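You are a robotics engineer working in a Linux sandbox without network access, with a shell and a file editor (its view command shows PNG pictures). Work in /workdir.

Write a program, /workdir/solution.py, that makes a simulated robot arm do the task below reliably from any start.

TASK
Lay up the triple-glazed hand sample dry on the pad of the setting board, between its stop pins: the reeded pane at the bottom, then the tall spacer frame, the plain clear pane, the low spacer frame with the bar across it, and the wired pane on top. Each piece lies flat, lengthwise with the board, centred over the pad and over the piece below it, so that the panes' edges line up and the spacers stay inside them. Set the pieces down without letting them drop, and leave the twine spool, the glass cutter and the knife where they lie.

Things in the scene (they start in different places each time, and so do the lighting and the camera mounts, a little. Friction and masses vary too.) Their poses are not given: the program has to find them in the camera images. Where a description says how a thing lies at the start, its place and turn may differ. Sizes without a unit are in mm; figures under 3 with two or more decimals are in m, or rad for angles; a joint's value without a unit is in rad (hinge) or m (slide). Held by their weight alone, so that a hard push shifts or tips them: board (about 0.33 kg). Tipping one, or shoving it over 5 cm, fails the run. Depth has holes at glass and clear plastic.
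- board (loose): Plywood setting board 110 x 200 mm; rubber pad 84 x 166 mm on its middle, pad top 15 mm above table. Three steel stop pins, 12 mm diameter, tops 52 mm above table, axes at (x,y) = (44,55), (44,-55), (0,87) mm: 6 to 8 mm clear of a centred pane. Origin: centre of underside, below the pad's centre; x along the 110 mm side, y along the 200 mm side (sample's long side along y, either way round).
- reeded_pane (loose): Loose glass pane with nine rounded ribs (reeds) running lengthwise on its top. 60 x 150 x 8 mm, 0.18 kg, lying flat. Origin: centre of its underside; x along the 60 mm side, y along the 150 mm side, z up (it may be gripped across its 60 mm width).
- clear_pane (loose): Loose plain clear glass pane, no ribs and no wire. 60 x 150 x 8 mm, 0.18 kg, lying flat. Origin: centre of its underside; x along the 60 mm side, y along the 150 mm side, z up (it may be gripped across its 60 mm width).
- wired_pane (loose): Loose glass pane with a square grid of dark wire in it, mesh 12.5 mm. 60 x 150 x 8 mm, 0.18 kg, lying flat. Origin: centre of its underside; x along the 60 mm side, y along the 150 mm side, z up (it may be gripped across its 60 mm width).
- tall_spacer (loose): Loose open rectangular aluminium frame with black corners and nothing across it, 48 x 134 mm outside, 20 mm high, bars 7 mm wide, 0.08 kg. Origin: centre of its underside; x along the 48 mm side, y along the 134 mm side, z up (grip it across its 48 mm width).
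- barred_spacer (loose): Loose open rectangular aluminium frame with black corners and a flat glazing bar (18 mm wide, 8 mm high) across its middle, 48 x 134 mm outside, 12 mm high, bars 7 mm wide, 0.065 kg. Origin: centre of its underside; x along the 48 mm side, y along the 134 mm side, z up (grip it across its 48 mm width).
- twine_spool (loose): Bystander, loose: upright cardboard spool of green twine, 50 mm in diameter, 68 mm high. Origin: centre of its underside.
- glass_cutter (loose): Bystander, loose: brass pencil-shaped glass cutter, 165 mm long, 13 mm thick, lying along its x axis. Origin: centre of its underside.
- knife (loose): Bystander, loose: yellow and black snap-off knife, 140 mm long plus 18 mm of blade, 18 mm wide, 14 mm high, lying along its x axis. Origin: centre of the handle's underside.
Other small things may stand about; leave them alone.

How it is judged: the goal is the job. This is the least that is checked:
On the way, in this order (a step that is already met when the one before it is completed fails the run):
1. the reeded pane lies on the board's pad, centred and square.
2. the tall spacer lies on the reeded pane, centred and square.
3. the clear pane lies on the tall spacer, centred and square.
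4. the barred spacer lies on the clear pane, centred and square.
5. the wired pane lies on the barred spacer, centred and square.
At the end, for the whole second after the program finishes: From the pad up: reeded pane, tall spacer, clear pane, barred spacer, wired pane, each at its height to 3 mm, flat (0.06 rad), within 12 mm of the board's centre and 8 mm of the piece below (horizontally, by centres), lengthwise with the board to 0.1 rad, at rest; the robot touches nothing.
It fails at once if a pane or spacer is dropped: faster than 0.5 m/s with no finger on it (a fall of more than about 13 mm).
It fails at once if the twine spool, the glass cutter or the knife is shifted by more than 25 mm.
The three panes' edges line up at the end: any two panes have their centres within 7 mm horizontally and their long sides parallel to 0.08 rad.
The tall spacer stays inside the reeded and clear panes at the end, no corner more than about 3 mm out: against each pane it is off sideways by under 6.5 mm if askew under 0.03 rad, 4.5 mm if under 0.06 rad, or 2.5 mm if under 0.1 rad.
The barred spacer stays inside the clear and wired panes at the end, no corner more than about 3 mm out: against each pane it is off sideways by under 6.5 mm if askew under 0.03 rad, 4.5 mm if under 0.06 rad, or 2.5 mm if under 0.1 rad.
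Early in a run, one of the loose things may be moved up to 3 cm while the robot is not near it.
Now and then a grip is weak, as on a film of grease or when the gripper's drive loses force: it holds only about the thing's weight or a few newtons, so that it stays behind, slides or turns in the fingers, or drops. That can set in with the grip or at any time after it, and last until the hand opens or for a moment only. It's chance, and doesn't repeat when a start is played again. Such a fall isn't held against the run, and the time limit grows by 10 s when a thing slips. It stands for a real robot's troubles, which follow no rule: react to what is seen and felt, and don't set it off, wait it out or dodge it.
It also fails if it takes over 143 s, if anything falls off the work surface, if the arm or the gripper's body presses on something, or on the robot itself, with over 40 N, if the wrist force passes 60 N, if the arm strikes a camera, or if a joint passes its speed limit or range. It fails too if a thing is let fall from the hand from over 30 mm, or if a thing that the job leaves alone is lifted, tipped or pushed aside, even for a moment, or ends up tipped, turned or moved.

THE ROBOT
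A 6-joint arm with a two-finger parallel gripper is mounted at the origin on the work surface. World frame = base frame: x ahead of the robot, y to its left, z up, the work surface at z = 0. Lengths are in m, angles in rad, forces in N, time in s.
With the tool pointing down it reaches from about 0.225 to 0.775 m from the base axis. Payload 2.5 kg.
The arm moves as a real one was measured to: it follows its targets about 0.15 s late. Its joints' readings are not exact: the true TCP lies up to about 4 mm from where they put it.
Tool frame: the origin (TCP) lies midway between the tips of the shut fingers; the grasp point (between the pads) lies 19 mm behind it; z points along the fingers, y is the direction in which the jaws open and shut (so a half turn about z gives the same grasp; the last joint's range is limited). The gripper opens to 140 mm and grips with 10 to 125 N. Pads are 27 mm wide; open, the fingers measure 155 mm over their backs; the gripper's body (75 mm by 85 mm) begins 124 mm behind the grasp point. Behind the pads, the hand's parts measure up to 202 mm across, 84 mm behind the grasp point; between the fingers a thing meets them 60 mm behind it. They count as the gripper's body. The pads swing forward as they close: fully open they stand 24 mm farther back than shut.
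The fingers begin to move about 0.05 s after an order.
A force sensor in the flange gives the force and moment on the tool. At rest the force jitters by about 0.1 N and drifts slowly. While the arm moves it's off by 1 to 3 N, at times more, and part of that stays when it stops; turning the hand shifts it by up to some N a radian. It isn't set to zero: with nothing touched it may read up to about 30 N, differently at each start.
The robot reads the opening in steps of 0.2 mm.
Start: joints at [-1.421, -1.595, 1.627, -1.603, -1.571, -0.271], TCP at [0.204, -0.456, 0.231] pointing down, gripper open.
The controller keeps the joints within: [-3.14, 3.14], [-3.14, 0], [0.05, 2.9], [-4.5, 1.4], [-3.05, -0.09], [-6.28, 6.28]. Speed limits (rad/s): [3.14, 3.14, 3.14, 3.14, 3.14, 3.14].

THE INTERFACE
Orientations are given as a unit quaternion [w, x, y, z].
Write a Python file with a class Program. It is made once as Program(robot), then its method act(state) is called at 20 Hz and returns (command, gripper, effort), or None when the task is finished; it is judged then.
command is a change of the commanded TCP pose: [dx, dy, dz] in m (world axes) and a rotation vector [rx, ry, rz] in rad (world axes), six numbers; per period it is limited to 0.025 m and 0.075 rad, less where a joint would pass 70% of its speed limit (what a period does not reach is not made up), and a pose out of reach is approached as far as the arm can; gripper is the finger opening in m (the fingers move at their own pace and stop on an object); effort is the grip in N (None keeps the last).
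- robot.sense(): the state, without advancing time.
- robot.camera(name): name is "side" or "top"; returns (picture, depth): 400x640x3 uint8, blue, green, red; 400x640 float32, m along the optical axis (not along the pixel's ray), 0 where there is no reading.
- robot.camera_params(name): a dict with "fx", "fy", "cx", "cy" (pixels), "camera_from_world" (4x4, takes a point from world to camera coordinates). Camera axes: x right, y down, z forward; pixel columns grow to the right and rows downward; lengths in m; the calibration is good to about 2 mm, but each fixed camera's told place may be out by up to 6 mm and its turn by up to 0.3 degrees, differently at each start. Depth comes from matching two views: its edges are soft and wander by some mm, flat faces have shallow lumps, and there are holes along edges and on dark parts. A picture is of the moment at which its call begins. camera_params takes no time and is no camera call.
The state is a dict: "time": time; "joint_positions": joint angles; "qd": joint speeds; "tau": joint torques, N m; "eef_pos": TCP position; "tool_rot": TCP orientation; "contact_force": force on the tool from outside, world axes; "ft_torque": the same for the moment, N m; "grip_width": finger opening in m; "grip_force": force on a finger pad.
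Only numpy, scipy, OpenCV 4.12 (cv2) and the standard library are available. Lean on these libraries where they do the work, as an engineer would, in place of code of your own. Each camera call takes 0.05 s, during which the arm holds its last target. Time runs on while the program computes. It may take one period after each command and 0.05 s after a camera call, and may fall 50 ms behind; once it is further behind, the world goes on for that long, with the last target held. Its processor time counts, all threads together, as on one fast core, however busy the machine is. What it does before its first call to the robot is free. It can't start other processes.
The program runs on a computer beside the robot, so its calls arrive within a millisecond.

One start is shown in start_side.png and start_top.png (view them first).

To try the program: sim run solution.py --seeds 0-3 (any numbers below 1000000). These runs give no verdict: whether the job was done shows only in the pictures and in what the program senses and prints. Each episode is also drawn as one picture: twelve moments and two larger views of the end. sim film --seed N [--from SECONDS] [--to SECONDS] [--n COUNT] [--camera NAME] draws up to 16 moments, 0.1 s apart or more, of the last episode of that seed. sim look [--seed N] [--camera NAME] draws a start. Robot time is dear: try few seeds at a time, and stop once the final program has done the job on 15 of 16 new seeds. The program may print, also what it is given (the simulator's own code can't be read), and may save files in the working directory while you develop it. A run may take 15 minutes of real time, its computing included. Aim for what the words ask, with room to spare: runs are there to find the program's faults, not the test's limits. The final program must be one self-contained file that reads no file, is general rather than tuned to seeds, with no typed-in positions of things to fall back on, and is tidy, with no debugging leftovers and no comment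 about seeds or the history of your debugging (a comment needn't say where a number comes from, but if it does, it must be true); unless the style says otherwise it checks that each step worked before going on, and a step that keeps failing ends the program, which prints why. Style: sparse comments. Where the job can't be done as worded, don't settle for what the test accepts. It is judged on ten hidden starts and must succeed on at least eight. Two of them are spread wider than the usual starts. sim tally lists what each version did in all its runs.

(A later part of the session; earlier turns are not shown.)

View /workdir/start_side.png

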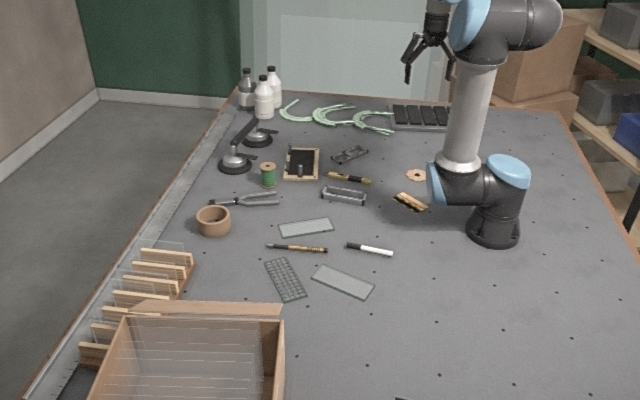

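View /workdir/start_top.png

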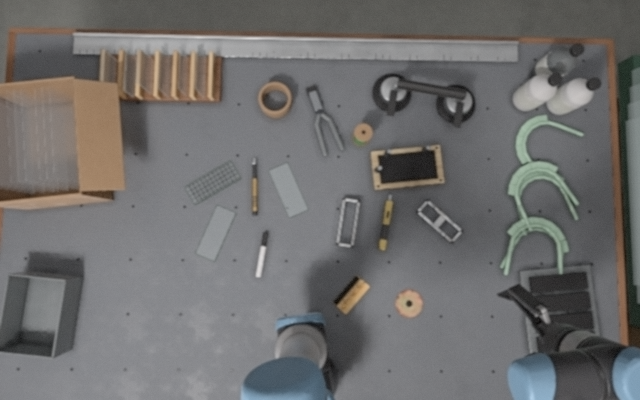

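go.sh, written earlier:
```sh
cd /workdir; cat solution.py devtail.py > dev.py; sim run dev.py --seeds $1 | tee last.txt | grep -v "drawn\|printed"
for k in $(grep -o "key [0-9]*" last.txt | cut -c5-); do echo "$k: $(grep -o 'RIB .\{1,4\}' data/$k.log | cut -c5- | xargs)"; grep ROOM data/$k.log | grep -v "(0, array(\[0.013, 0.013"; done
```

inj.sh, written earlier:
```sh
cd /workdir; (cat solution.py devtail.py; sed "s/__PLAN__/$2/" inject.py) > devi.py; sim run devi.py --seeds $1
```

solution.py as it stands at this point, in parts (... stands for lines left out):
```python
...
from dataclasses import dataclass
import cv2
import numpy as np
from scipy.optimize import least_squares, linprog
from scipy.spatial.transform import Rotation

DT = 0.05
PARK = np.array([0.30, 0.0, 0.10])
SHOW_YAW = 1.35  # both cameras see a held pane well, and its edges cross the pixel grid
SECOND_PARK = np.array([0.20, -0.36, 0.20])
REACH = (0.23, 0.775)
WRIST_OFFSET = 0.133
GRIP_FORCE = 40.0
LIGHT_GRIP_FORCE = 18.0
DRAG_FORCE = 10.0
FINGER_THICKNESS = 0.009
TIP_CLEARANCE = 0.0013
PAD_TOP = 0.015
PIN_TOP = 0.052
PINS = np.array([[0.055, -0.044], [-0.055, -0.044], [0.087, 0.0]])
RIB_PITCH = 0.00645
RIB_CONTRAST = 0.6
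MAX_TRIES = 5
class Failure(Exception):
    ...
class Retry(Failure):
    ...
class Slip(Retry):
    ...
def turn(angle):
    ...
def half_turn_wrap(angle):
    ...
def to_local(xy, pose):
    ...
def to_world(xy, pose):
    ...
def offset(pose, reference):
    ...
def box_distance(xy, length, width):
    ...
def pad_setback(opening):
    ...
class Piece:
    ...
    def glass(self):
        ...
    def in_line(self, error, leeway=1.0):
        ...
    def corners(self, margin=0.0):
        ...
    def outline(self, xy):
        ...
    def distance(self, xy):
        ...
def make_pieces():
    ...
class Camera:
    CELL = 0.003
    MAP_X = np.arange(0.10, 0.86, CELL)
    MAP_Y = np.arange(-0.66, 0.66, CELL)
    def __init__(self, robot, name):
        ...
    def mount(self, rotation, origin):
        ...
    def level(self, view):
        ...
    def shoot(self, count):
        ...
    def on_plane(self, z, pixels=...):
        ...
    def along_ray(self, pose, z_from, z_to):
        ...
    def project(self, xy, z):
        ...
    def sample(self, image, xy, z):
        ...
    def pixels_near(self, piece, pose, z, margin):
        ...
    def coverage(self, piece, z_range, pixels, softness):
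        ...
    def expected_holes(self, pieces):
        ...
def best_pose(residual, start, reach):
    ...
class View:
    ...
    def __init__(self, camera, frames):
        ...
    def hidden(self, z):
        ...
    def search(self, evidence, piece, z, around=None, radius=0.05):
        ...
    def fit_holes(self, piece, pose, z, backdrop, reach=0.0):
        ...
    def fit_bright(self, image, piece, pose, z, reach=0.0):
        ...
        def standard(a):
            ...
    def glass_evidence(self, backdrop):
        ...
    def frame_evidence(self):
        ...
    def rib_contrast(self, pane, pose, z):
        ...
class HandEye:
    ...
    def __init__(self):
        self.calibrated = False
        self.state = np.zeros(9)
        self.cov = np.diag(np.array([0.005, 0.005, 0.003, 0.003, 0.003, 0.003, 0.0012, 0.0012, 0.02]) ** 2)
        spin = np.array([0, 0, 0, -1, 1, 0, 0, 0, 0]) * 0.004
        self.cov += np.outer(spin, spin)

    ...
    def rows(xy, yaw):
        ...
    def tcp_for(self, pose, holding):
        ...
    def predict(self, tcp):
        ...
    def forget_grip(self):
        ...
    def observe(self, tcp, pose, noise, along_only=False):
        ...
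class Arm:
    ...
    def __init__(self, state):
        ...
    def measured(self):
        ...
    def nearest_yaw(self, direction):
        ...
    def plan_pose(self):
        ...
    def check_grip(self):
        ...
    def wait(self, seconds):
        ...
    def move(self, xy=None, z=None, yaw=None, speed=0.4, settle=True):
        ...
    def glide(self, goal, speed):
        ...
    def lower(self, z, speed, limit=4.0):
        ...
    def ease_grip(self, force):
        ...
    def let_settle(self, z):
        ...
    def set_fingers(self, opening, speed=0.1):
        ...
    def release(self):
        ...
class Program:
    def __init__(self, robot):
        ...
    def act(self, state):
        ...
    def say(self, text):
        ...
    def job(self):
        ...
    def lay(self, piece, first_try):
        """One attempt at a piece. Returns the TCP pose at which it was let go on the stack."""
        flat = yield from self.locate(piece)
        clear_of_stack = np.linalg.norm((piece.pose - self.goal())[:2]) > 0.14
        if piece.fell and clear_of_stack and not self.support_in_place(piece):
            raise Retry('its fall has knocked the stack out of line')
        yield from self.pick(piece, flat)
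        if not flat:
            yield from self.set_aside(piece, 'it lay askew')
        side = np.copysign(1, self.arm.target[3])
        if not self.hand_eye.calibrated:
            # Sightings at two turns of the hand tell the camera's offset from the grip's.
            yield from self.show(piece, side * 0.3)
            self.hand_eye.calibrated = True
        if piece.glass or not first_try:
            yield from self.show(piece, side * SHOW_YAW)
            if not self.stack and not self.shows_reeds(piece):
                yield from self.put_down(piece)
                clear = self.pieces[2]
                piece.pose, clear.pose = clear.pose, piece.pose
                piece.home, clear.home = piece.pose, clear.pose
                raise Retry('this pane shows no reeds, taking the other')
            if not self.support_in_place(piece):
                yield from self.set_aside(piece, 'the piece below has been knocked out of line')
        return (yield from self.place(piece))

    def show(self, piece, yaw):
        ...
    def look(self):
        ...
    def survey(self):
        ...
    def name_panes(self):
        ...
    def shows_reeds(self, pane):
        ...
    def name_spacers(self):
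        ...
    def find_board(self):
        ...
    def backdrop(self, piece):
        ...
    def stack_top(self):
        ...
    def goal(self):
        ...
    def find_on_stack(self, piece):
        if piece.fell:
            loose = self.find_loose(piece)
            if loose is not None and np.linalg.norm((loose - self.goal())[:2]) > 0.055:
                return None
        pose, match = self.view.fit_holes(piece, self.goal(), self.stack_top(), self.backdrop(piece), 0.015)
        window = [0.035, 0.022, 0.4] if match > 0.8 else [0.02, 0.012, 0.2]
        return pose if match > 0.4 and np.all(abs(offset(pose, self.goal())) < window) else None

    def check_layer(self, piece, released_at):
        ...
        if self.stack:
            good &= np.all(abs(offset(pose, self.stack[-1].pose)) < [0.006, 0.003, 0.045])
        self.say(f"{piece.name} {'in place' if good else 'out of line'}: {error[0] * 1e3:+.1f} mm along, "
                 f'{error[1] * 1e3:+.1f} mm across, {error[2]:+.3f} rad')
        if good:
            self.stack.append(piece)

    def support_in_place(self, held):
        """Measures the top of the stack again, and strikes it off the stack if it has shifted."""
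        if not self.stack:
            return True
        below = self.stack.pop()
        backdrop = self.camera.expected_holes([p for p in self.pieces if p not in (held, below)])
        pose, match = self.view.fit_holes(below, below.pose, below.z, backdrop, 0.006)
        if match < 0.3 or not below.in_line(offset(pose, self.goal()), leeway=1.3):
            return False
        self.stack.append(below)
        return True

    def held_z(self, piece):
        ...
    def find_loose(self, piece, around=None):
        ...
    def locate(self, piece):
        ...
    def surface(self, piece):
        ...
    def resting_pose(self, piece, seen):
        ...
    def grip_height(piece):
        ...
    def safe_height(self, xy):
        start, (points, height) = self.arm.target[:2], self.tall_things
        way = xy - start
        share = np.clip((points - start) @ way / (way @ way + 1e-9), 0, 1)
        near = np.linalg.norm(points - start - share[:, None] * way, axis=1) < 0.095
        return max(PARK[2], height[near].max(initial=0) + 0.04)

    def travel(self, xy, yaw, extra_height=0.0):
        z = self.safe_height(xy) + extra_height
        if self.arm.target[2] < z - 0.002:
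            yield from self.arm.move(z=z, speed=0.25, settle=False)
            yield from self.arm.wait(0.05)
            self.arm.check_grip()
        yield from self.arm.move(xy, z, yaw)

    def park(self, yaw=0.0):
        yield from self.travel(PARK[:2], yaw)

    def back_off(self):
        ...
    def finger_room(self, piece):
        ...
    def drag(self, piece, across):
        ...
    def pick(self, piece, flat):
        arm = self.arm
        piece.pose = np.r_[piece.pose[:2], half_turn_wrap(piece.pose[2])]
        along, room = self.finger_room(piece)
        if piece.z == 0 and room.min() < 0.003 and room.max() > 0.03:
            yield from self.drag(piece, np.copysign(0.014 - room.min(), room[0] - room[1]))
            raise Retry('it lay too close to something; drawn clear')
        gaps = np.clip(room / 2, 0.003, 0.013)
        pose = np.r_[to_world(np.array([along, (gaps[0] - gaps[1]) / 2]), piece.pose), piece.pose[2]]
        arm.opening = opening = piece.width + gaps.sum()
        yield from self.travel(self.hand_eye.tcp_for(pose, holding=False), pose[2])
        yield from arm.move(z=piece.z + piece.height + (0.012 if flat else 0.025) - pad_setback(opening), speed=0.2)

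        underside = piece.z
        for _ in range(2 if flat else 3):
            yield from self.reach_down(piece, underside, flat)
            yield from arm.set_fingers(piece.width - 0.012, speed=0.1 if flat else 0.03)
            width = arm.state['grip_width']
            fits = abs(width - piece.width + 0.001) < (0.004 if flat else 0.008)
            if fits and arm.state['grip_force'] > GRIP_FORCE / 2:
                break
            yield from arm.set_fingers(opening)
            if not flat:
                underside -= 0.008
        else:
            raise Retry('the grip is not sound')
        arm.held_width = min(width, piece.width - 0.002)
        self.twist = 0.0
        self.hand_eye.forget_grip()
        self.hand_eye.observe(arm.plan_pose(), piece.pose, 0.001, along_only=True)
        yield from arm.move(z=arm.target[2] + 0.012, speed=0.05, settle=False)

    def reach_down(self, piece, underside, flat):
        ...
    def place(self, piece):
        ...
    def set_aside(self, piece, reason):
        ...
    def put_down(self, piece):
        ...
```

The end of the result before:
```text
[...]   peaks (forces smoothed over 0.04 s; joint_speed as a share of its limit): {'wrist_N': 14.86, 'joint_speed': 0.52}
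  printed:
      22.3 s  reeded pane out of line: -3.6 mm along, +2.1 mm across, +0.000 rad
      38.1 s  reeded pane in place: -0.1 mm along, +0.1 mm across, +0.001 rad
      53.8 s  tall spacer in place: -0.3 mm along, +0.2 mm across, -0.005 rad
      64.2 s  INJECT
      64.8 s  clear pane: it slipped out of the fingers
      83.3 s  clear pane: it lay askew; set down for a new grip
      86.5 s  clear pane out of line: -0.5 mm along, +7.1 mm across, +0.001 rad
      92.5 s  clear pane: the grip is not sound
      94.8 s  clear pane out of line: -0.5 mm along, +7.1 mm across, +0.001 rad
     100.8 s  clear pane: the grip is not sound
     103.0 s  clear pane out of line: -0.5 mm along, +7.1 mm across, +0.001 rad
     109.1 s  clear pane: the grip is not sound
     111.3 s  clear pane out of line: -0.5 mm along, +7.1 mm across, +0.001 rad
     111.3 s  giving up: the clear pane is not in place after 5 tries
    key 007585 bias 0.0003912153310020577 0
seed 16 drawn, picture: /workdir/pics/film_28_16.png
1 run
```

```bash
cd /workdir; for f in data/*.log; do grep OBS $f | tail -1 | cut -d'[' -f2; done
python3 - <<'E'
s=open('solution.py').read()
def rep(a,b):
    global s
    assert s.count(a)==1,a
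    s=s.replace(a,b)
rep("""        return pose if match > 0.4 and np.all(abs(offset(pose, self.goal())) < window) else None""",
"""        needed = 0.45 if 0 < piece.hole_share < 1 else 0.7
        return pose if match > needed and np.all(abs(offset(pose, self.goal())) < window) else None""")
rep("""        clear_of_stack = np.linalg.norm((piece.pose - self.goal())[:2]) > 0.14
        if piece.fell and clear_of_stack and not""","""        if piece.fell and self.clear_of_stack(piece) and not""")
rep("""    def support_in_place(""","""    def clear_of_stack(self, piece):
        corners = to_world(piece.corners(), piece.pose)
        edge = np.linspace(corners, np.roll(corners, 1, axis=0), 10)
        return self.pieces[0].outline(to_local(edge, self.goal())).min() > 0.02

    def support_in_place(""")
open('solution.py','w').write(s)
E
rm -f data/0*_*.pkl; bash inj.sh 16 "{2:0.11}"
```

```text
 5.3  2.8 -1.   6.9 -6.5 -2.9  0.3  0.3 -0.2]
-4.2  2.4 -0.2  3.1 -4.7 -2.2  0.2  0.5 -0.4]
-1.1  2.5 -1.9  3.1 -4.8 -4.2  0.5  0.2 -0.3]
 3.   0.4  0.2  3.3 -3.3 -2.7 -0.5  0.4  0.7]
-3.3  2.6 -2.3  0.7 -2.4  0.3 -0.2]
-3.6  0.7 -0.7  1.1 -0.8 -0.3  0.2  0.  -0.4]
-0.1 -0.2 -1.7  4.1 -4.7 -1.1  0.3]
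-2.6  0.  -1.7  8.7 -8.1 -3.3 -0.9]
-5.1 -1.2 -2.2  4.8 -6.4 -1.7  0.9  0.5 -0.2]
-1.5  0.5 -1.5  6.6 -7.6 -0.8  1. ]
-6.  -1.9 -1.2  0.4 -3.3 -1.9  0.7]
 5.  -0.4 -1.1  4.6 -5.2 -1.2 -0.1]
-2.4  0.5 -0.3  5.7 -5.6 -3.8  0.2  0.  -0.2]
 1.8  1.3 -1.3  2.4 -2.2 -0.7 -0.3]
-2.9  5.7  0.3  0.3 -0.8 -0.   0.   0.6  0.9]
-2.8  3.7 -0.9  1.1 -3.9 -4.6  0. ]
 0.4 -5.8 -0.7  6.1 -6.  -1.3  0.3  0.6 -0.2]
 0.1 -3.1 -0.3  4.6 -4.1 -1.5  0.4  0.2  0.9]
seed 16: stopped at 143.01 s: out of time (143.01 s, 2.38 s of it while the program computed)
  peaks (forces smoothed over 0.04 s; joint_speed as a share of its limit): {'wrist_N': 20.7, 'joint_speed': 0.52}
  printed:
      22.2 s  reeded pane out of line: -3.6 mm along, +2.1 mm across, +0.000 rad
      38.0 s  reeded pane in place: -0.0 mm along, +0.1 mm across, +0.001 rad
      53.6 s  tall spacer in place: -0.4 mm along, +0.2 mm across, -0.006 rad
      64.0 s  INJECT
      64.6 s  clear pane: it slipped out of the fingers
      66.4 s  clear pane: its fall has knocked the stack out of line
      83.6 s  tall spacer in place: -0.5 mm along, +0.1 mm across, +0.010 rad
     100.4 s  clear pane: it lay askew; set down for a new grip
     120.2 s  clear pane in place: +0.0 mm along, +0.2 mm across, +0.001 rad
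     137.2 s  barred spacer in place: -1.0 mm along, +0.0 mm across, -0.018 rad
    key 007585 bias 0.00014419538752304117 0
seed 16 drawn, picture: /workdir/pics/film_29_16.png
1 run
```

```bash
cd /workdir; python3 - <<'E'
s=open('solution.py').read()
def rep(a,b):
    global s
    assert s.count(a)==1,a
    s=s.replace(a,b)
rep("GRIP_FORCE = 40.0\nLIGHT","CAMERA_TURN = -0.004  # the top camera's usual turn against the arm, as measured on this rig\nGRIP_FORCE = 40.0\nLIGHT")
rep("""        self.state = np.zeros(9)
""","""        spin = np.array([0, 0, 0, -1, 1, 0, 0, 0, 0])
        self.state = spin * CAMERA_TURN
""")
rep("""        spin = np.array([0, 0, 0, -1, 1, 0, 0, 0, 0]) * 0.004
        self.cov += np.outer(spin, spin)
""","""        self.cov += np.outer(spin, spin) * 0.003 ** 2
""")
rep("        yield from self.arm.move(xy, z, yaw)\n","        yield from self.arm.move(xy, z, yaw, speed=0.4 if self.arm.held_width else 0.55, settle=settle)\n        yield from self.arm.wait(0.1)\n")
rep("def travel(self, xy, yaw, extra_height=0.0):","def travel(self, xy, yaw, extra_height=0.0, settle=False):")
rep("self.travel(PARK[:2], yaw)","self.travel(PARK[:2], yaw, settle=bool(self.arm.held_width))")
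rep("""        if not flat:
            yield from self.set_aside(piece, 'it lay askew')""","""        if not flat and piece.z > 0.008:
            yield from self.set_aside(piece, 'it lay askew')""")
open('solution.py','w').write(s)
E
rm -f data/0*_*.pkl; bash go.sh 100-105
```

```bash
cd /workdir; sed -n '/^class Arm/,$p' solution.py
```

```text
seed 100: ran (86.86 s, 1.41 s of it while the program computed)
  peaks (forces smoothed over 0.04 s; joint_speed as a share of its limit): {'wrist_N': 12.91, 'joint_speed': 0.52}
      21.8 s  reeded pane in place: -0.4 mm along, -0.4 mm across, +0.000 rad
      38.4 s  tall spacer in place: +1.3 mm along, -0.0 mm across, -0.005 rad
      56.0 s  clear pane in place: -0.2 mm along, -0.3 mm across, +0.009 rad
      69.6 s  barred spacer in place: -0.7 mm along, -0.1 mm across, +0.007 rad
      85.4 s  wired pane in place: +0.3 mm along, -0.5 mm across, +0.004 rad
      85.4 s  the sample is laid up
    key 023704 bias 0.0003057761317618781 0
seed 101: ran (83.31 s, 1.26 s of it while the program computed)
  peaks (forces smoothed over 0.04 s; joint_speed as a share of its limit): {'wrist_N': 19.42, 'joint_speed': 0.52}
      21.8 s  reeded pane in place: -0.4 mm along, +0.0 mm across, -0.002 rad
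      37.8 s  tall spacer in place: +1.0 mm along, -0.3 mm across, -0.012 rad
      53.1 s  clear pane in place: -0.6 mm along, -0.1 mm across, -0.001 rad
      67.3 s  barred spacer in place: +1.7 mm along, +0.0 mm across, -0.006 rad
      81.9 s  wired pane in place: -0.9 mm along, -0.5 mm across, +0.008 rad
      81.9 s  the sample is laid up
    key 001387 bias 0.00021338423257541948 0
seed 102: ran (103.22 s, 1.43 s of it while the program computed)
  peaks (forces smoothed over 0.04 s; joint_speed as a share of its limit): {'wrist_N': 25.65, 'joint_speed': 0.53}
      21.2 s  reeded pane: it has moved in the fingers; set down for a new grip
      41.8 s  reeded pane in place: +0.2 mm along, -0.3 mm across, +0.002 rad
      58.3 s  tall spacer in place: +0.4 mm along, -0.0 mm across, +0.004 rad
      73.8 s  clear pane in place: +0.7 mm along, -0.3 mm across, +0.001 rad
      86.6 s  barred spacer in place: +0.8 mm along, -0.1 mm across, -0.007 rad
     101.8 s  wired pane in place: +0.3 mm along, -0.1 mm across, -0.002 rad
     101.8 s  the sample is laid up
    key 011899 bias 0.00029350493165338463 0
seed 103: ran (90.73 s, 1.43 s of it while the program computed)
  peaks (forces smoothed over 0.04 s; joint_speed as a share of its limit): {'wrist_N': 17.98, 'joint_speed': 0.5}
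      25.6 s  reeded pane in place: -1.0 mm along, +0.1 mm across, +0.001 rad
      41.8 s  tall spacer in place: +0.1 mm along, -0.1 mm across, -0.002 rad
      57.3 s  clear pane in place: -0.1 mm along, -0.1 mm across, +0.005 rad
      71.9 s  barred spacer in place: -0.2 mm along, -0.2 mm across, -0.012 rad
      89.3 s  wired pane in place: +0.2 mm along, -0.6 mm across, -0.002 rad
      89.3 s  the sample is laid up
    key 004200 bias 0.0004157357270948205 0
seed 104: ran (84.59 s, 1.19 s of it while the program computed)
  peaks (forces smoothed over 0.04 s; joint_speed as a share of its limit): {'wrist_N': 16.41, 'joint_speed': 0.5}
      22.6 s  reeded pane in place: +0.6 mm along, -0.1 mm across, +0.004 rad
      38.9 s  tall spacer in place: +1.8 mm along, -0.4 mm across, -0.017 rad
      52.5 s  clear pane: it touched 4 mm early, letting it settle
      56.4 s  clear pane in place: +0.0 mm along, -0.1 mm across, -0.010 rad
      69.4 s  barred spacer in place: -0.6 mm along, -0.1 mm across, -0.022 rad
      83.1 s  wired pane in place: -1.0 mm along, -0.4 mm across, +0.006 rad
      83.1 s  the sample is laid up
    key 023237 bias 0.00018810518246735984 0
seed 105: ran (84.27 s, 1.27 s of it while the program computed)
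  peaks (forces smoothed over 0.04 s; joint_speed as a share of its limit): {'wrist_N': 14.15, 'joint_speed': 0.52}
      22.3 s  reeded pane in place: +0.7 mm along, +0.7 mm across, -0.008 rad
      36.5 s  tall spacer: it touched 4 mm early, letting it settle
      40.2 s  tall spacer in place: +3.7 mm along, +0.4 mm across, -0.024 rad
      56.0 s  clear pane in place: +0.0 mm along, +0.0 mm across, +0.002 rad
      68.9 s  barred spacer in place: +0.5 mm along, +0.7 mm across, +0.013 rad
      82.8 s  wired pane in place: +0.1 mm along, -0.1 mm across, -0.012 rad
      82.8 s  the sample is laid up
    key 004377 bias 0.0002510735303204361 0
6 run
023704: 0.0 0.94 2.39 0.0
001387: 4.91 0.0 2.98 0.0
011899: 0.0 3.29 3.51 0.0
004200: 3.27 0.0 3.29 0.0
023237: 0.0 2.78 3.94 0.0
004377: 0.0 3.67 2.76 0.0
```

```text
class Arm:
    """Motions with the tool pointing down. They are generators that yield one step per period."""

    def __init__(self, state):
        self.state = state
        self.target = np.zeros(4)  # x, y, z, yaw
        self.target = self.measured()
        self.opening = 0.08
        self.held_width = None

    def measured(self):
        x_axis = Rotation.from_quat(self.state['tool_rot'], scalar_first=True).apply([1, 0, 0])
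        yaw = np.arctan2(x_axis[1], x_axis[0])
        return np.r_[self.state['eef_pos'], self.target[3] + (yaw - self.target[3] + np.pi) % (2 * np.pi) - np.pi]

    def nearest_yaw(self, direction):
        return self.target[3] + half_turn_wrap(direction - self.target[3])

    def plan_pose(self):
        return self.measured()[[0, 1, 3]]

    def check_grip(self):
        if self.held_width and self.state['grip_width'] < self.held_width - 0.003:
            raise Slip('it slipped out of the fingers')

    def wait(self, seconds):
        for _ in range(round(seconds / DT)):
            yield np.zeros(4)

    def move(self, xy=None, z=None, yaw=None, speed=0.4, settle=True):
        goal = self.target.copy()
        if xy is not None:
            goal[:2] = xy
        if z is not None:
            goal[2] = z
        if yaw is not None:
            goal[3] = yaw
        for _ in range(3):
            yield from self.glide(goal, speed)
            if not settle:
                return
            for _ in range(14):
                yield np.zeros(4)
                if np.all(abs(self.measured() - goal) < [0.0004, 0.0004, 0.0006, 0.003]):
                    return
            self.target = self.measured()
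        raise Retry('the arm did not reach its goal')

    def glide(self, goal, speed):
        delta = goal - self.target
        path = self.target + np.linspace(0, 1, 21)[:, None] * delta
        base = np.arctan2(path[:, 1], path[:, 0]) - np.arcsin(WRIST_OFFSET / np.hypot(path[:, 0], path[:, 1]))
        joint_turn = 20 * max(abs(np.diff(base)).max(), abs(np.diff(base - path[:, 3])).max())
        length = np.linalg.norm(delta[:3])
        cruise = max(length / speed, abs(delta[3]) / 1.4, joint_turn / 1.8, min(0.3, np.sqrt(length / 1.2)))
        n = int(cruise / DT) + 1
        profile = np.convolve(np.ones(n), np.hanning(min(n, 7) + 2)[1:-1])
        for share in profile / profile.sum():
            yield delta * share

    def lower(self, z, speed, limit=4.0):
        """Goes down until the tool is at z or meets something. Returns whether it met something."""
        free = self.state['contact_force'][2]
        for _ in range(int((self.target[2] - z) / speed / DT) + 12):
            self.check_grip()
            now = self.state['eef_pos'][2]
            if self.state['contact_force'][2] - free > limit:
                yield np.array([0, 0, now - self.target[2], 0])
                yield from self.wait(0.2)
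                return True
            if now < z + 0.001 and self.target[2] <= z + 1e-9:
                break
            yield np.array([0, 0, -np.clip(self.target[2] - z, 0, speed * DT), 0])
        return False

    def ease_grip(self, force):
        self.opening = self.state['grip_width']
        for _ in range(25):
            if self.state['grip_force'] <= force:
                break
            self.opening += 0.0002
            yield np.zeros(4)

    def let_settle(self, z):
        """Presses on gently with a light grip, so that a tilted piece swings level."""
        yield from self.ease_grip(LIGHT_GRIP_FORCE)
        yield from self.lower(z, 0.01, limit=6.0)
        yield from self.ease_grip(0.0)

    def set_fingers(self, opening, speed=0.1):
        """Moves the fingers, giving way upwards if their swing presses them onto something."""
        free = self.state['contact_force'][2]
        while abs(opening - self.opening) > 1e-9:
            self.opening += np.clip(opening - self.opening, -speed * DT, speed * DT)
            yield np.array([0, 0, 0.0006 * (self.state['contact_force'][2] - free > 10), 0])
        yield from self.wait(0.2)

    def release(self):
        self.held_width = None
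        self.opening = self.state['grip_width']
        yield from self.set_fingers(self.opening + 0.016)


# ---------------------------------------------------------------- the job

class Program:
    def __init__(self, robot):
        cv2.setNumThreads(1)
        self.camera, self.side_camera = Camera(robot, 'top'), Camera(robot, 'side')
        self.hand_eye = HandEye()
        self.pieces = make_pieces()
        self.board = Piece('board', 0.200, 0.110, 0.013, window=(0.166, 0.084))
        self.stack = []
        self.arm = self.view = self.tall_things = None
        self.ground = np.zeros((0, 2)), np.zeros(0)
        self.table_bias = 0.0
        self.ribs_wanted, self.swapped = RIB_CONTRAST, False
        self.twist = 0.0
        self.steps = self.job()

    def act(self, state):
        self.arm = self.arm or Arm(state)
        self.arm.state = state
        try:
            step = next(self.steps)
        except StopIteration:
            return None
        except Failure as reason:
            self.say(f'giving up: {reason}')
            return None
        self.arm.target = self.arm.target + step
        return [*step[:3], 0.0, 0.0, step[3]], float(self.arm.opening), GRIP_FORCE

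    def say(self, text):
        print(f"{self.arm.state['time']:6.1f} s  {text}")

    def job(self):
        self.survey()
        yield from self.park()
        self.look()
        tries = dict.fromkeys(self.pieces, 0)
        while len(self.stack) < len(self.pieces):
            piece = self.pieces[len(self.stack)]
            tries[piece] += 1
            if tries[piece] > MAX_TRIES:
                raise Failure(f'the {piece.name} is not in place after {MAX_TRIES} tries')
            released_at = None
            try:
                released_at = yield from self.lay(piece, tries[piece] == 1)
            except Retry as reason:
                self.say(f'{piece.name}: {reason}')
                piece.fell |= isinstance(reason, Slip)
                yield from self.back_off()
            yield from self.park()
            self.look()
            self.check_layer(piece, released_at)
        self.say('the sample is laid up')

    def lay(self, piece, first_try):
        """One attempt at a piece. Returns the TCP pose at which it was let go on the stack."""
        flat = yield from self.locate(piece)
        if piece.fell and self.clear_of_stack(piece) and not self.support_in_place(piece):
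            raise Retry('its fall has knocked the stack out of line')
        yield from self.pick(piece, flat)
        if not flat and piece.z > 0.008:
            yield from self.set_aside(piece, 'it lay askew')
        side = np.copysign(1, self.arm.target[3])
        if not self.hand_eye.calibrated:
            # Sightings at two turns of the hand tell the camera's offset from the grip's.
            yield from self.show(piece, side * 0.3)
            self.hand_eye.calibrated = True
        if piece.glass or not first_try:
            yield from self.show(piece, side * SHOW_YAW)
            if not self.stack and not self.shows_reeds(piece):
                yield from self.put_down(piece)
                clear = self.pieces[2]
                piece.pose, clear.pose = clear.pose, piece.pose
                piece.home, clear.home = piece.pose, clear.pose
                raise Retry('this pane shows no reeds, taking the other')
            if not self.support_in_place(piece):
                yield from self.set_aside(piece, 'the piece below has been knocked out of line')
        return (yield from self.place(piece))

    def show(self, piece, yaw):
        """Looks at the scene with the piece in hand, and measures how a pane sits in the fingers."""
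        yield from self.park(yaw)
        self.arm.check_grip()
        self.look()
        if piece.glass:
            tcp = self.arm.plan_pose()
            pose, match = self.view.fit_holes(piece, self.hand_eye.predict(tcp), self.held_z(piece),
                                              self.backdrop(piece), 0.012)
            if match < 0.4 or not self.hand_eye.observe(tcp, pose, 0.0008):
                yield from self.set_aside(piece, 'it has moved in the fingers')
            self.twist = np.clip(pose[2] - tcp[2], -0.05, 0.05)

    # -- seeing

    def look(self):
        self.view = View(self.camera, self.camera.shoot(3))
        self.find_board()

    def survey(self):
        """Finds and names everything while the arm is still out of the picture."""
        for camera in (self.camera, self.side_camera):
            camera.level(View(camera, camera.shoot(2)))
        for _ in range(3):
            self.view = View(self.camera, self.camera.shoot(3))
            if self.name_panes() and self.name_spacers():
                break
        else:
            raise Failure('could not find the three panes and two spacers')
        self.find_board()
        height = cv2.medianBlur(self.view.height, 5)
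        tall = (height > 0.05) & ~self.view.hidden(0.18) & (np.linalg.norm(self.view.xy, axis=2) > REACH[0])
        self.tall_things = self.view.xy[tall], height[tall]
        for piece in self.pieces:
            piece.home = piece.pose

    def name_panes(self):
        view, (reeded, clear, wired) = self.view, self.pieces[::2]
        evidence, poses = view.glass_evidence(np.zeros_like(view.holes)), []
        for _ in range(3):
            pose, score = view.search(evidence, clear, clear.height)
            if score < 0.5:
                return False
            poses.append(view.fit_holes(clear, pose, 0, np.zeros_like(view.holes))[0])
            evidence[self.camera.pixels_near(clear, poses[-1], clear.height, 0.004)] = 0
        poses.sort(key=lambda p: view.holes[self.camera.pixels_near(clear, p, clear.height, -0.005)].mean())
        wired.pose = poses.pop(0)
        # The reeds only show from the side, where a pane may be hidden.
        side = View(self.side_camera, self.side_camera.shoot(6))
        ribs = [side.rib_contrast(clear, p, 0) for p in poses]
        ribs = [RIB_CONTRAST / 5 if r is None else r for r in ribs]
        reeded.pose, clear.pose = poses if ribs[0] > ribs[1] else poses[::-1]
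        return True

    def shows_reeds(self, pane):
        """Checks the held pane for reeds. If neither pane shows enough, the one that shows more wins."""
        if self.ribs_wanted < 0:
            return True
        side = View(self.side_camera, self.side_camera.shoot(6))
        ribs = side.rib_contrast(pane, self.hand_eye.predict(self.arm.plan_pose()), self.held_z(pane))
        reeded = ribs is None or ribs > self.ribs_wanted
        self.ribs_wanted = -1 if reeded or self.swapped else ribs
        self.swapped |= not reeded
        return reeded

    def name_spacers(self):
        view, (tall, barred) = self.view, self.pieces[1::2]
        evidence, poses = view.frame_evidence(), []
        for _ in range(2):
            pose, score = view.search(evidence, tall, barred.height)
            if score < 0.3:
                return False
            poses.append(pose)
            evidence[self.camera.pixels_near(tall, pose, barred.height, 0.004)] = 0
        middle = Piece('middle', 0.012, 0.022, 0.0)
        poses.sort(key=lambda p: view.height[self.camera.pixels_near(middle, p, 0.008, 0)].mean())
        tall.pose, barred.pose = poses
        return True

    def find_board(self):
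        view, board = self.view, self.board
        pose, match = None, 0.0
        if board.pose is not None:
            pose, match = view.fit_bright(view.yellow, board, board.pose, 0)
        if pose is None or match < 0.6 or np.linalg.norm((pose - board.pose)[:2]) > 0.003:
            wood = np.clip((view.yellow - np.median(view.yellow)) / 35, 0, 1)
            rough = view.search(wood, board, board.height, board.pose, 0.06)[0]
            pose, match = view.fit_bright(view.yellow, board, rough, 0)
        if match < 0.4:
            if board.pose is None:
                raise Failure('could not find the board')
            return
        if board.pose is None:
            pose = max((pose, pose + [0, 0, np.pi]), key=lambda p: self.camera.sample(
                view.height, to_world(PINS, p)[None], PIN_TOP).sum())
        else:
            shift = offset(pose, board.pose)
            if self.stack and np.all(abs(shift) < [0.002, 0.002, 0.02]):
                return
            pose[2] = board.pose[2] + shift[2]
            for p in self.stack:
                p.pose = np.r_[to_world(to_local(p.pose[:2], board.pose), pose), p.pose[2] + shift[2]]
        board.pose = pose

    def backdrop(self, piece):
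        return self.camera.expected_holes([p for p in self.pieces if p is not piece])

    def stack_top(self):
        return PAD_TOP + sum(p.height for p in self.stack)

    def goal(self):
        """Where the next piece belongs: the pad's middle, then squarely over the bottom pane."""
        return self.stack[0].pose if self.stack else self.board.pose

    def find_on_stack(self, piece):
        if piece.fell:
            loose = self.find_loose(piece)
            if loose is not None and np.linalg.norm((loose - self.goal())[:2]) > 0.055:
                return None
        pose, match = self.view.fit_holes(piece, self.goal(), self.stack_top(), self.backdrop(piece), 0.015)
        window = [0.035, 0.022, 0.4] if match > 0.8 else [0.02, 0.012, 0.2]
        needed = 0.45 if 0 < piece.hole_share < 1 else 0.7
        return pose if match > needed and np.all(abs(offset(pose, self.goal())) < window) else None

    def check_layer(self, piece, released_at):
        """Adds the piece to the stack if it is seen to lie where it belongs."""
        if piece is not self.pieces[len(self.stack)]:
            return
        pose = self.find_on_stack(piece)
        if pose is None:
            return
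        piece.pose, piece.z = pose, self.stack_top()
        if released_at is not None:
            self.hand_eye.observe(released_at, pose, 0.0006)
        error = offset(pose, self.goal())
        good = piece.in_line(error)
        if self.stack:
            good &= np.all(abs(offset(pose, self.stack[-1].pose)) < [0.006, 0.003, 0.045])
        self.say(f"{piece.name} {'in place' if good else 'out of line'}: {error[0] * 1e3:+.1f} mm along, "
                 f'{error[1] * 1e3:+.1f} mm across, {error[2]:+.3f} rad')
        if good:
            self.stack.append(piece)

    def clear_of_stack(self, piece):
        corners = to_world(piece.corners(), piece.pose)
        edge = np.linspace(corners, np.roll(corners, 1, axis=0), 10)
        return self.pieces[0].outline(to_local(edge, self.goal())).min() > 0.02

    def support_in_place(self, held):
        """Measures the top of the stack again, and strikes it off the stack if it has shifted."""
        if not self.stack:
            return True
        below = self.stack.pop()
        backdrop = self.camera.expected_holes([p for p in self.pieces if p not in (held, below)])
        pose, match = self.view.fit_holes(below, below.pose, below.z, backdrop, 0.006)
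        if match < 0.3 or not below.in_line(offset(pose, self.goal()), leeway=1.3):
            return False
        self.stack.append(below)
        return True

    def held_z(self, piece):
        return self.arm.measured()[2] - self.table_bias - self.grip_height(piece)

    def find_loose(self, piece, around=None):
        view, z = self.view, piece.height
        if piece.glass:
            backdrop = self.backdrop(piece)
            pose, score = view.search(view.glass_evidence(backdrop), piece, z, around)
            return view.fit_holes(piece, pose, 0, backdrop)[0] if score > (0.3 if around is None else 0.6) else None
        evidence = view.frame_evidence()
        for other in self.pieces[1::2]:
            if other is not piece and other not in self.stack:
                evidence[self.camera.pixels_near(other, other.pose, other.height, 0.003)] = 0
        pose, score = view.search(evidence, piece, z, around)
        if score < 0.35:
            return None
        fine = view.fit_bright(view.grey, piece, pose, 0, 0.003)[0]
        return fine if np.all(abs(offset(fine, pose)) < [0.006, 0.006, 0.085]) else pose

    def locate(self, piece):
        """Brings the piece's pose and height up to date. Returns whether it lies flat."""
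        for other in self.pieces[len(self.stack) + 1:]:
            pose = self.find_loose(other, other.pose)
            if pose is not None:
                other.pose, other.z = pose, 0.0
        pose = self.find_on_stack(piece)
        if pose is not None:
            piece.pose, piece.z = pose, self.stack_top()
            if piece.fell:
                rest, z = self.resting_pose(piece, self.camera.along_ray(pose, piece.z, 0))
                if z > piece.z + 0.005:
                    piece.pose, piece.z = rest, z
                    return False
            return True
        pose = self.find_loose(piece, piece.home)
        if pose is not None and not piece.fell:
            piece.pose, piece.home, piece.z = pose, pose, 0.0
            self.ground = self.surface(piece)
            return True
        pose = self.find_loose(piece)
        if pose is None or self.view.hidden(0.08)[self.camera.pixels_near(piece, pose, 0, 0)].mean() > 0.05:
            yield from self.arm.move(z=SECOND_PARK[2], settle=False)
            yield from self.arm.move(SECOND_PARK[:2])
            self.look()
            pose = self.find_loose(piece)
            yield from self.arm.move(PARK[:2], settle=False)
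        if pose is None:
            raise Failure(f'cannot find the {piece.name}')
        piece.pose, piece.z = self.resting_pose(piece, pose)
        return piece.z == 0

    def surface(self, piece):
        """Points on everything in view but the arm and the given piece, glass included."""
        height = cv2.medianBlur(self.view.height, 3)
        xy = self.view.xy.copy()
        for p in self.pieces:
            if p.glass and p is not piece:
                top = p.z + p.height
                pixels = self.camera.pixels_near(p, p.pose, top, 0) & (height < top)
                height[pixels], xy[pixels] = top, self.camera.on_plane(top, pixels)
        own = piece.outline(to_local(xy, piece.pose)) < (0.003 if piece.glass else 0.012)
        raised = (height > 0.0055) & ~self.view.hidden(0.08) & ~(own & (height < piece.z + piece.height + 0.008))
        return xy[raised], height[raised]

    def resting_pose(self, piece, seen):
        """Lets a piece, seen as if on the table, rest on what was there before it fell.
        Returns its pose and the height of its lower edge where the fingers will take it."""
        xy, height = self.ground
        pose, z = seen, 0.0
        for _ in range(2):
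            local = to_local(xy, pose)
            # Tall things look wider than they are, so they must lie further in to count.
            under = (piece.distance(local) < -0.001) & (piece.outline(local) < -0.001 - 0.1 * height)
            if under.sum() < 5:
                break
            points = np.vstack([local[under], piece.corners()])
            centre, _, roll = linprog([1, 0, 0], -np.c_[np.ones(len(points)), points],
                                      -np.r_[height[under] - 0.001, np.zeros(4)], bounds=(None, None)).x
            pose = self.camera.along_ray(seen, 0, centre)
            z = max(centre - abs(roll) * piece.width / 2, 0.001)
        return pose, z

    # -- handling

    @staticmethod
    def grip_height(piece):
        """TCP height over the underside of a gripped piece."""
        return TIP_CLEARANCE + (0 if piece.glass else 0.001) - pad_setback(piece.width - 0.002)

    def safe_height(self, xy):
        start, (points, height) = self.arm.target[:2], self.tall_things
        way = xy - start
        share = np.clip((points - start) @ way / (way @ way + 1e-9), 0, 1)
        near = np.linalg.norm(points - start - share[:, None] * way, axis=1) < 0.095
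        return max(PARK[2], height[near].max(initial=0) + 0.04)

    def travel(self, xy, yaw, extra_height=0.0, settle=False):
        z = self.safe_height(xy) + extra_height
        if self.arm.target[2] < z - 0.002:
            yield from self.arm.move(z=z, speed=0.25, settle=False)
            yield from self.arm.wait(0.05)
            self.arm.check_grip()
        yield from self.arm.move(xy, z, yaw, speed=0.4 if self.arm.held_width else 0.55, settle=settle)
        yield from self.arm.wait(0.1)

    def park(self, yaw=0.0):
        yield from self.travel(PARK[:2], yaw, settle=bool(self.arm.held_width))

    def back_off(self):
        self.arm.held_width = None
        yield from self.arm.move(z=max(self.arm.target[2], PARK[2]), speed=0.2, settle=False)

    def finger_room(self, piece):
        """Picks a place along the piece where the fingers fit. Returns it and the room on each side."""
        xy, height = self.surface(piece)
        local = to_local(xy, piece.pose)
        over_tips = height - piece.z
        # The knuckles stand out further than the fingertips.
        gap = abs(local[:, 1]) - piece.width / 2 - FINGER_THICKNESS - np.where(over_tips > 0.045, 0.025, 0)
        in_way = (over_tips > 0.004) & (abs(local[:, 1]) > piece.width / 2)
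        options = []
        for along in (0, 0.008, -0.008, 0.016, -0.016, 0.024, -0.024):
            beside = in_way & (abs(local[:, 0] - along) < np.where(over_tips > 0.045, 0.026, 0.019))
            # The two nearest points on each side are passed over as depth noise.
            room = np.array([np.sort(np.r_[gap[beside & (side * local[:, 1] > 0)], 1, 1, 1])[2] for side in (1, -1)])
            options.append((min(room.min(), 0.012) - 0.25 * abs(along), along, room))
        return max(options, key=lambda option: option[0])[1:]

    def drag(self, piece, across):
        """Slides a piece sideways over the table with the fingertips pressed on top of it."""
        arm, yaw = self.arm, piece.pose[2]
        arm.opening = 0.034
        top = piece.height + self.table_bias - pad_setback(arm.opening)
        yield from self.travel(self.hand_eye.tcp_for(piece.pose, holding=False), yaw)
        yield from arm.move(z=top + 0.012, speed=0.2)
        free = arm.state['contact_force'][2]
        if not (yield from arm.lower(top - 0.005, 0.009)):
            return
        steps = int(abs(across) / 0.001)
        step = turn(yaw) @ [0, across / steps]
        for share in [0] * 6 + [1] * steps + [0] * 4:
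            excess = arm.state['contact_force'][2] - free - DRAG_FORCE
            yield np.r_[share * step, 8e-6 * excess, 0]

    def pick(self, piece, flat):
        arm = self.arm
        piece.pose = np.r_[piece.pose[:2], half_turn_wrap(piece.pose[2])]
        along, room = self.finger_room(piece)
        if piece.z == 0 and room.min() < 0.003 and room.max() > 0.03:
            yield from self.drag(piece, np.copysign(0.014 - room.min(), room[0] - room[1]))
            raise Retry('it lay too close to something; drawn clear')
        gaps = np.clip(room / 2, 0.003, 0.013)
        pose = np.r_[to_world(np.array([along, (gaps[0] - gaps[1]) / 2]), piece.pose), piece.pose[2]]
        arm.opening = opening = piece.width + gaps.sum()
        yield from self.travel(self.hand_eye.tcp_for(pose, holding=False), pose[2])
        yield from arm.move(z=piece.z + piece.height + (0.012 if flat else 0.025) - pad_setback(opening), speed=0.2)

        underside = piece.z
        for _ in range(2 if flat else 3):
            yield from self.reach_down(piece, underside, flat)
            yield from arm.set_fingers(piece.width - 0.012, speed=0.1 if flat else 0.03)
            width = arm.state['grip_width']
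            fits = abs(width - piece.width + 0.001) < (0.004 if flat else 0.008)
            if fits and arm.state['grip_force'] > GRIP_FORCE / 2:
                break
            yield from arm.set_fingers(opening)
            if not flat:
                underside -= 0.008
        else:
            raise Retry('the grip is not sound')
        arm.held_width = min(width, piece.width - 0.002)
        self.twist = 0.0
        self.hand_eye.forget_grip()
        self.hand_eye.observe(arm.plan_pose(), piece.pose, 0.001, along_only=True)
        yield from arm.move(z=arm.target[2] + 0.012, speed=0.05, settle=False)

    def reach_down(self, piece, underside, flat):
        """Brings the open fingers down beside the piece, to the height at which they will grip it."""
        arm, setback = self.arm, pad_setback(self.arm.opening)
        if flat and underside > 0:
            grip_z = underside + self.table_bias + self.grip_height(piece) + 0.0005
            if (yield from arm.lower(grip_z, 0.016)):
                raise Retry('the fingers are blocked')
            return
        level = underside + self.table_bias - setback
        met = yield from arm.lower(min(level + 0.007, arm.target[2]), 0.016)
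        if not met:
            met = yield from arm.lower(level - (0.007 if flat else 0.001), 0.009)
        tips = arm.measured()[2] + setback
        if flat:
            if not met or abs(tips - self.table_bias) > 0.0055:
                raise Retry('the fingertips did not find the table beside it')
            self.table_bias = tips
        yield from arm.move(z=tips + self.grip_height(piece), speed=0.05)

    def place(self, piece):
        arm, goal = self.arm, self.goal()
        rest = self.stack_top() + self.table_bias + self.grip_height(piece)
        pin_z = PIN_TOP + self.table_bias + self.grip_height(piece)
        yaw = arm.nearest_yaw(goal[2] - self.twist)
        yield from self.travel(self.hand_eye.tcp_for(np.r_[goal[:2], yaw], holding=True), yaw)
        arm.check_grip()
        yield from arm.move(z=max(rest, pin_z) + 0.01, speed=0.12)
        met = False
        if rest < pin_z - 0.012:
            met = yield from arm.lower(pin_z - 0.004, 0.014)
            if met:
                self.say(f'{piece.name}: touched a stop pin, moving away from the pins')
                yield from arm.move(z=arm.target[2] + 0.005, speed=0.05)
                yield from arm.move(arm.target[:2] + turn(self.board.pose[2]) @ [-0.004, 0.004])
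                met = yield from arm.lower(pin_z - 0.004, 0.014)
        if not met:
            met = yield from arm.lower(rest + 0.009, 0.03 if rest < pin_z - 0.012 else 0.014)
        if not met:
            met = yield from arm.lower(rest - 0.006, 0.009)
        early = arm.measured()[2] - rest
        on_pin = early > 0.005 and abs(arm.measured()[2] - pin_z) < 0.0025
        if not met or on_pin or early > 0.012:
            yield from self.set_aside(piece, f'it did not seat at its height ({early * 1e3:+.0f} mm)')
        released_at = arm.plan_pose()
        if early > 0.0025:
            self.say(f'{piece.name}: it touched {early * 1e3:.0f} mm early, letting it settle')
            yield from arm.let_settle(rest - 0.003)
            released_at = None
        yield from arm.release()
        piece.fell = False
        return released_at

    def set_aside(self, piece, reason):
        yield from self.put_down(piece)
        raise Retry(f'{reason}; set down for a new grip')

    def put_down(self, piece):
        """Lays the held piece flat where it first lay, so that it can be gripped afresh."""
        arm, yaw = self.arm, self.arm.nearest_yaw(piece.home[2])
        yield from self.travel(self.hand_eye.tcp_for(np.r_[piece.home[:2], yaw], holding=True), yaw, 0.025)
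        arm.check_grip()
        table = self.table_bias + self.grip_height(piece)
        yield from arm.move(z=table + 0.08, speed=0.15)
        if not (yield from arm.lower(table + 0.02, 0.03)):
            yield from arm.lower(table - 0.008, 0.012)
        yield from arm.let_settle(table - 0.004)
        yield from arm.release()
        piece.pose, piece.z, piece.fell = piece.home, 0.0, False
```

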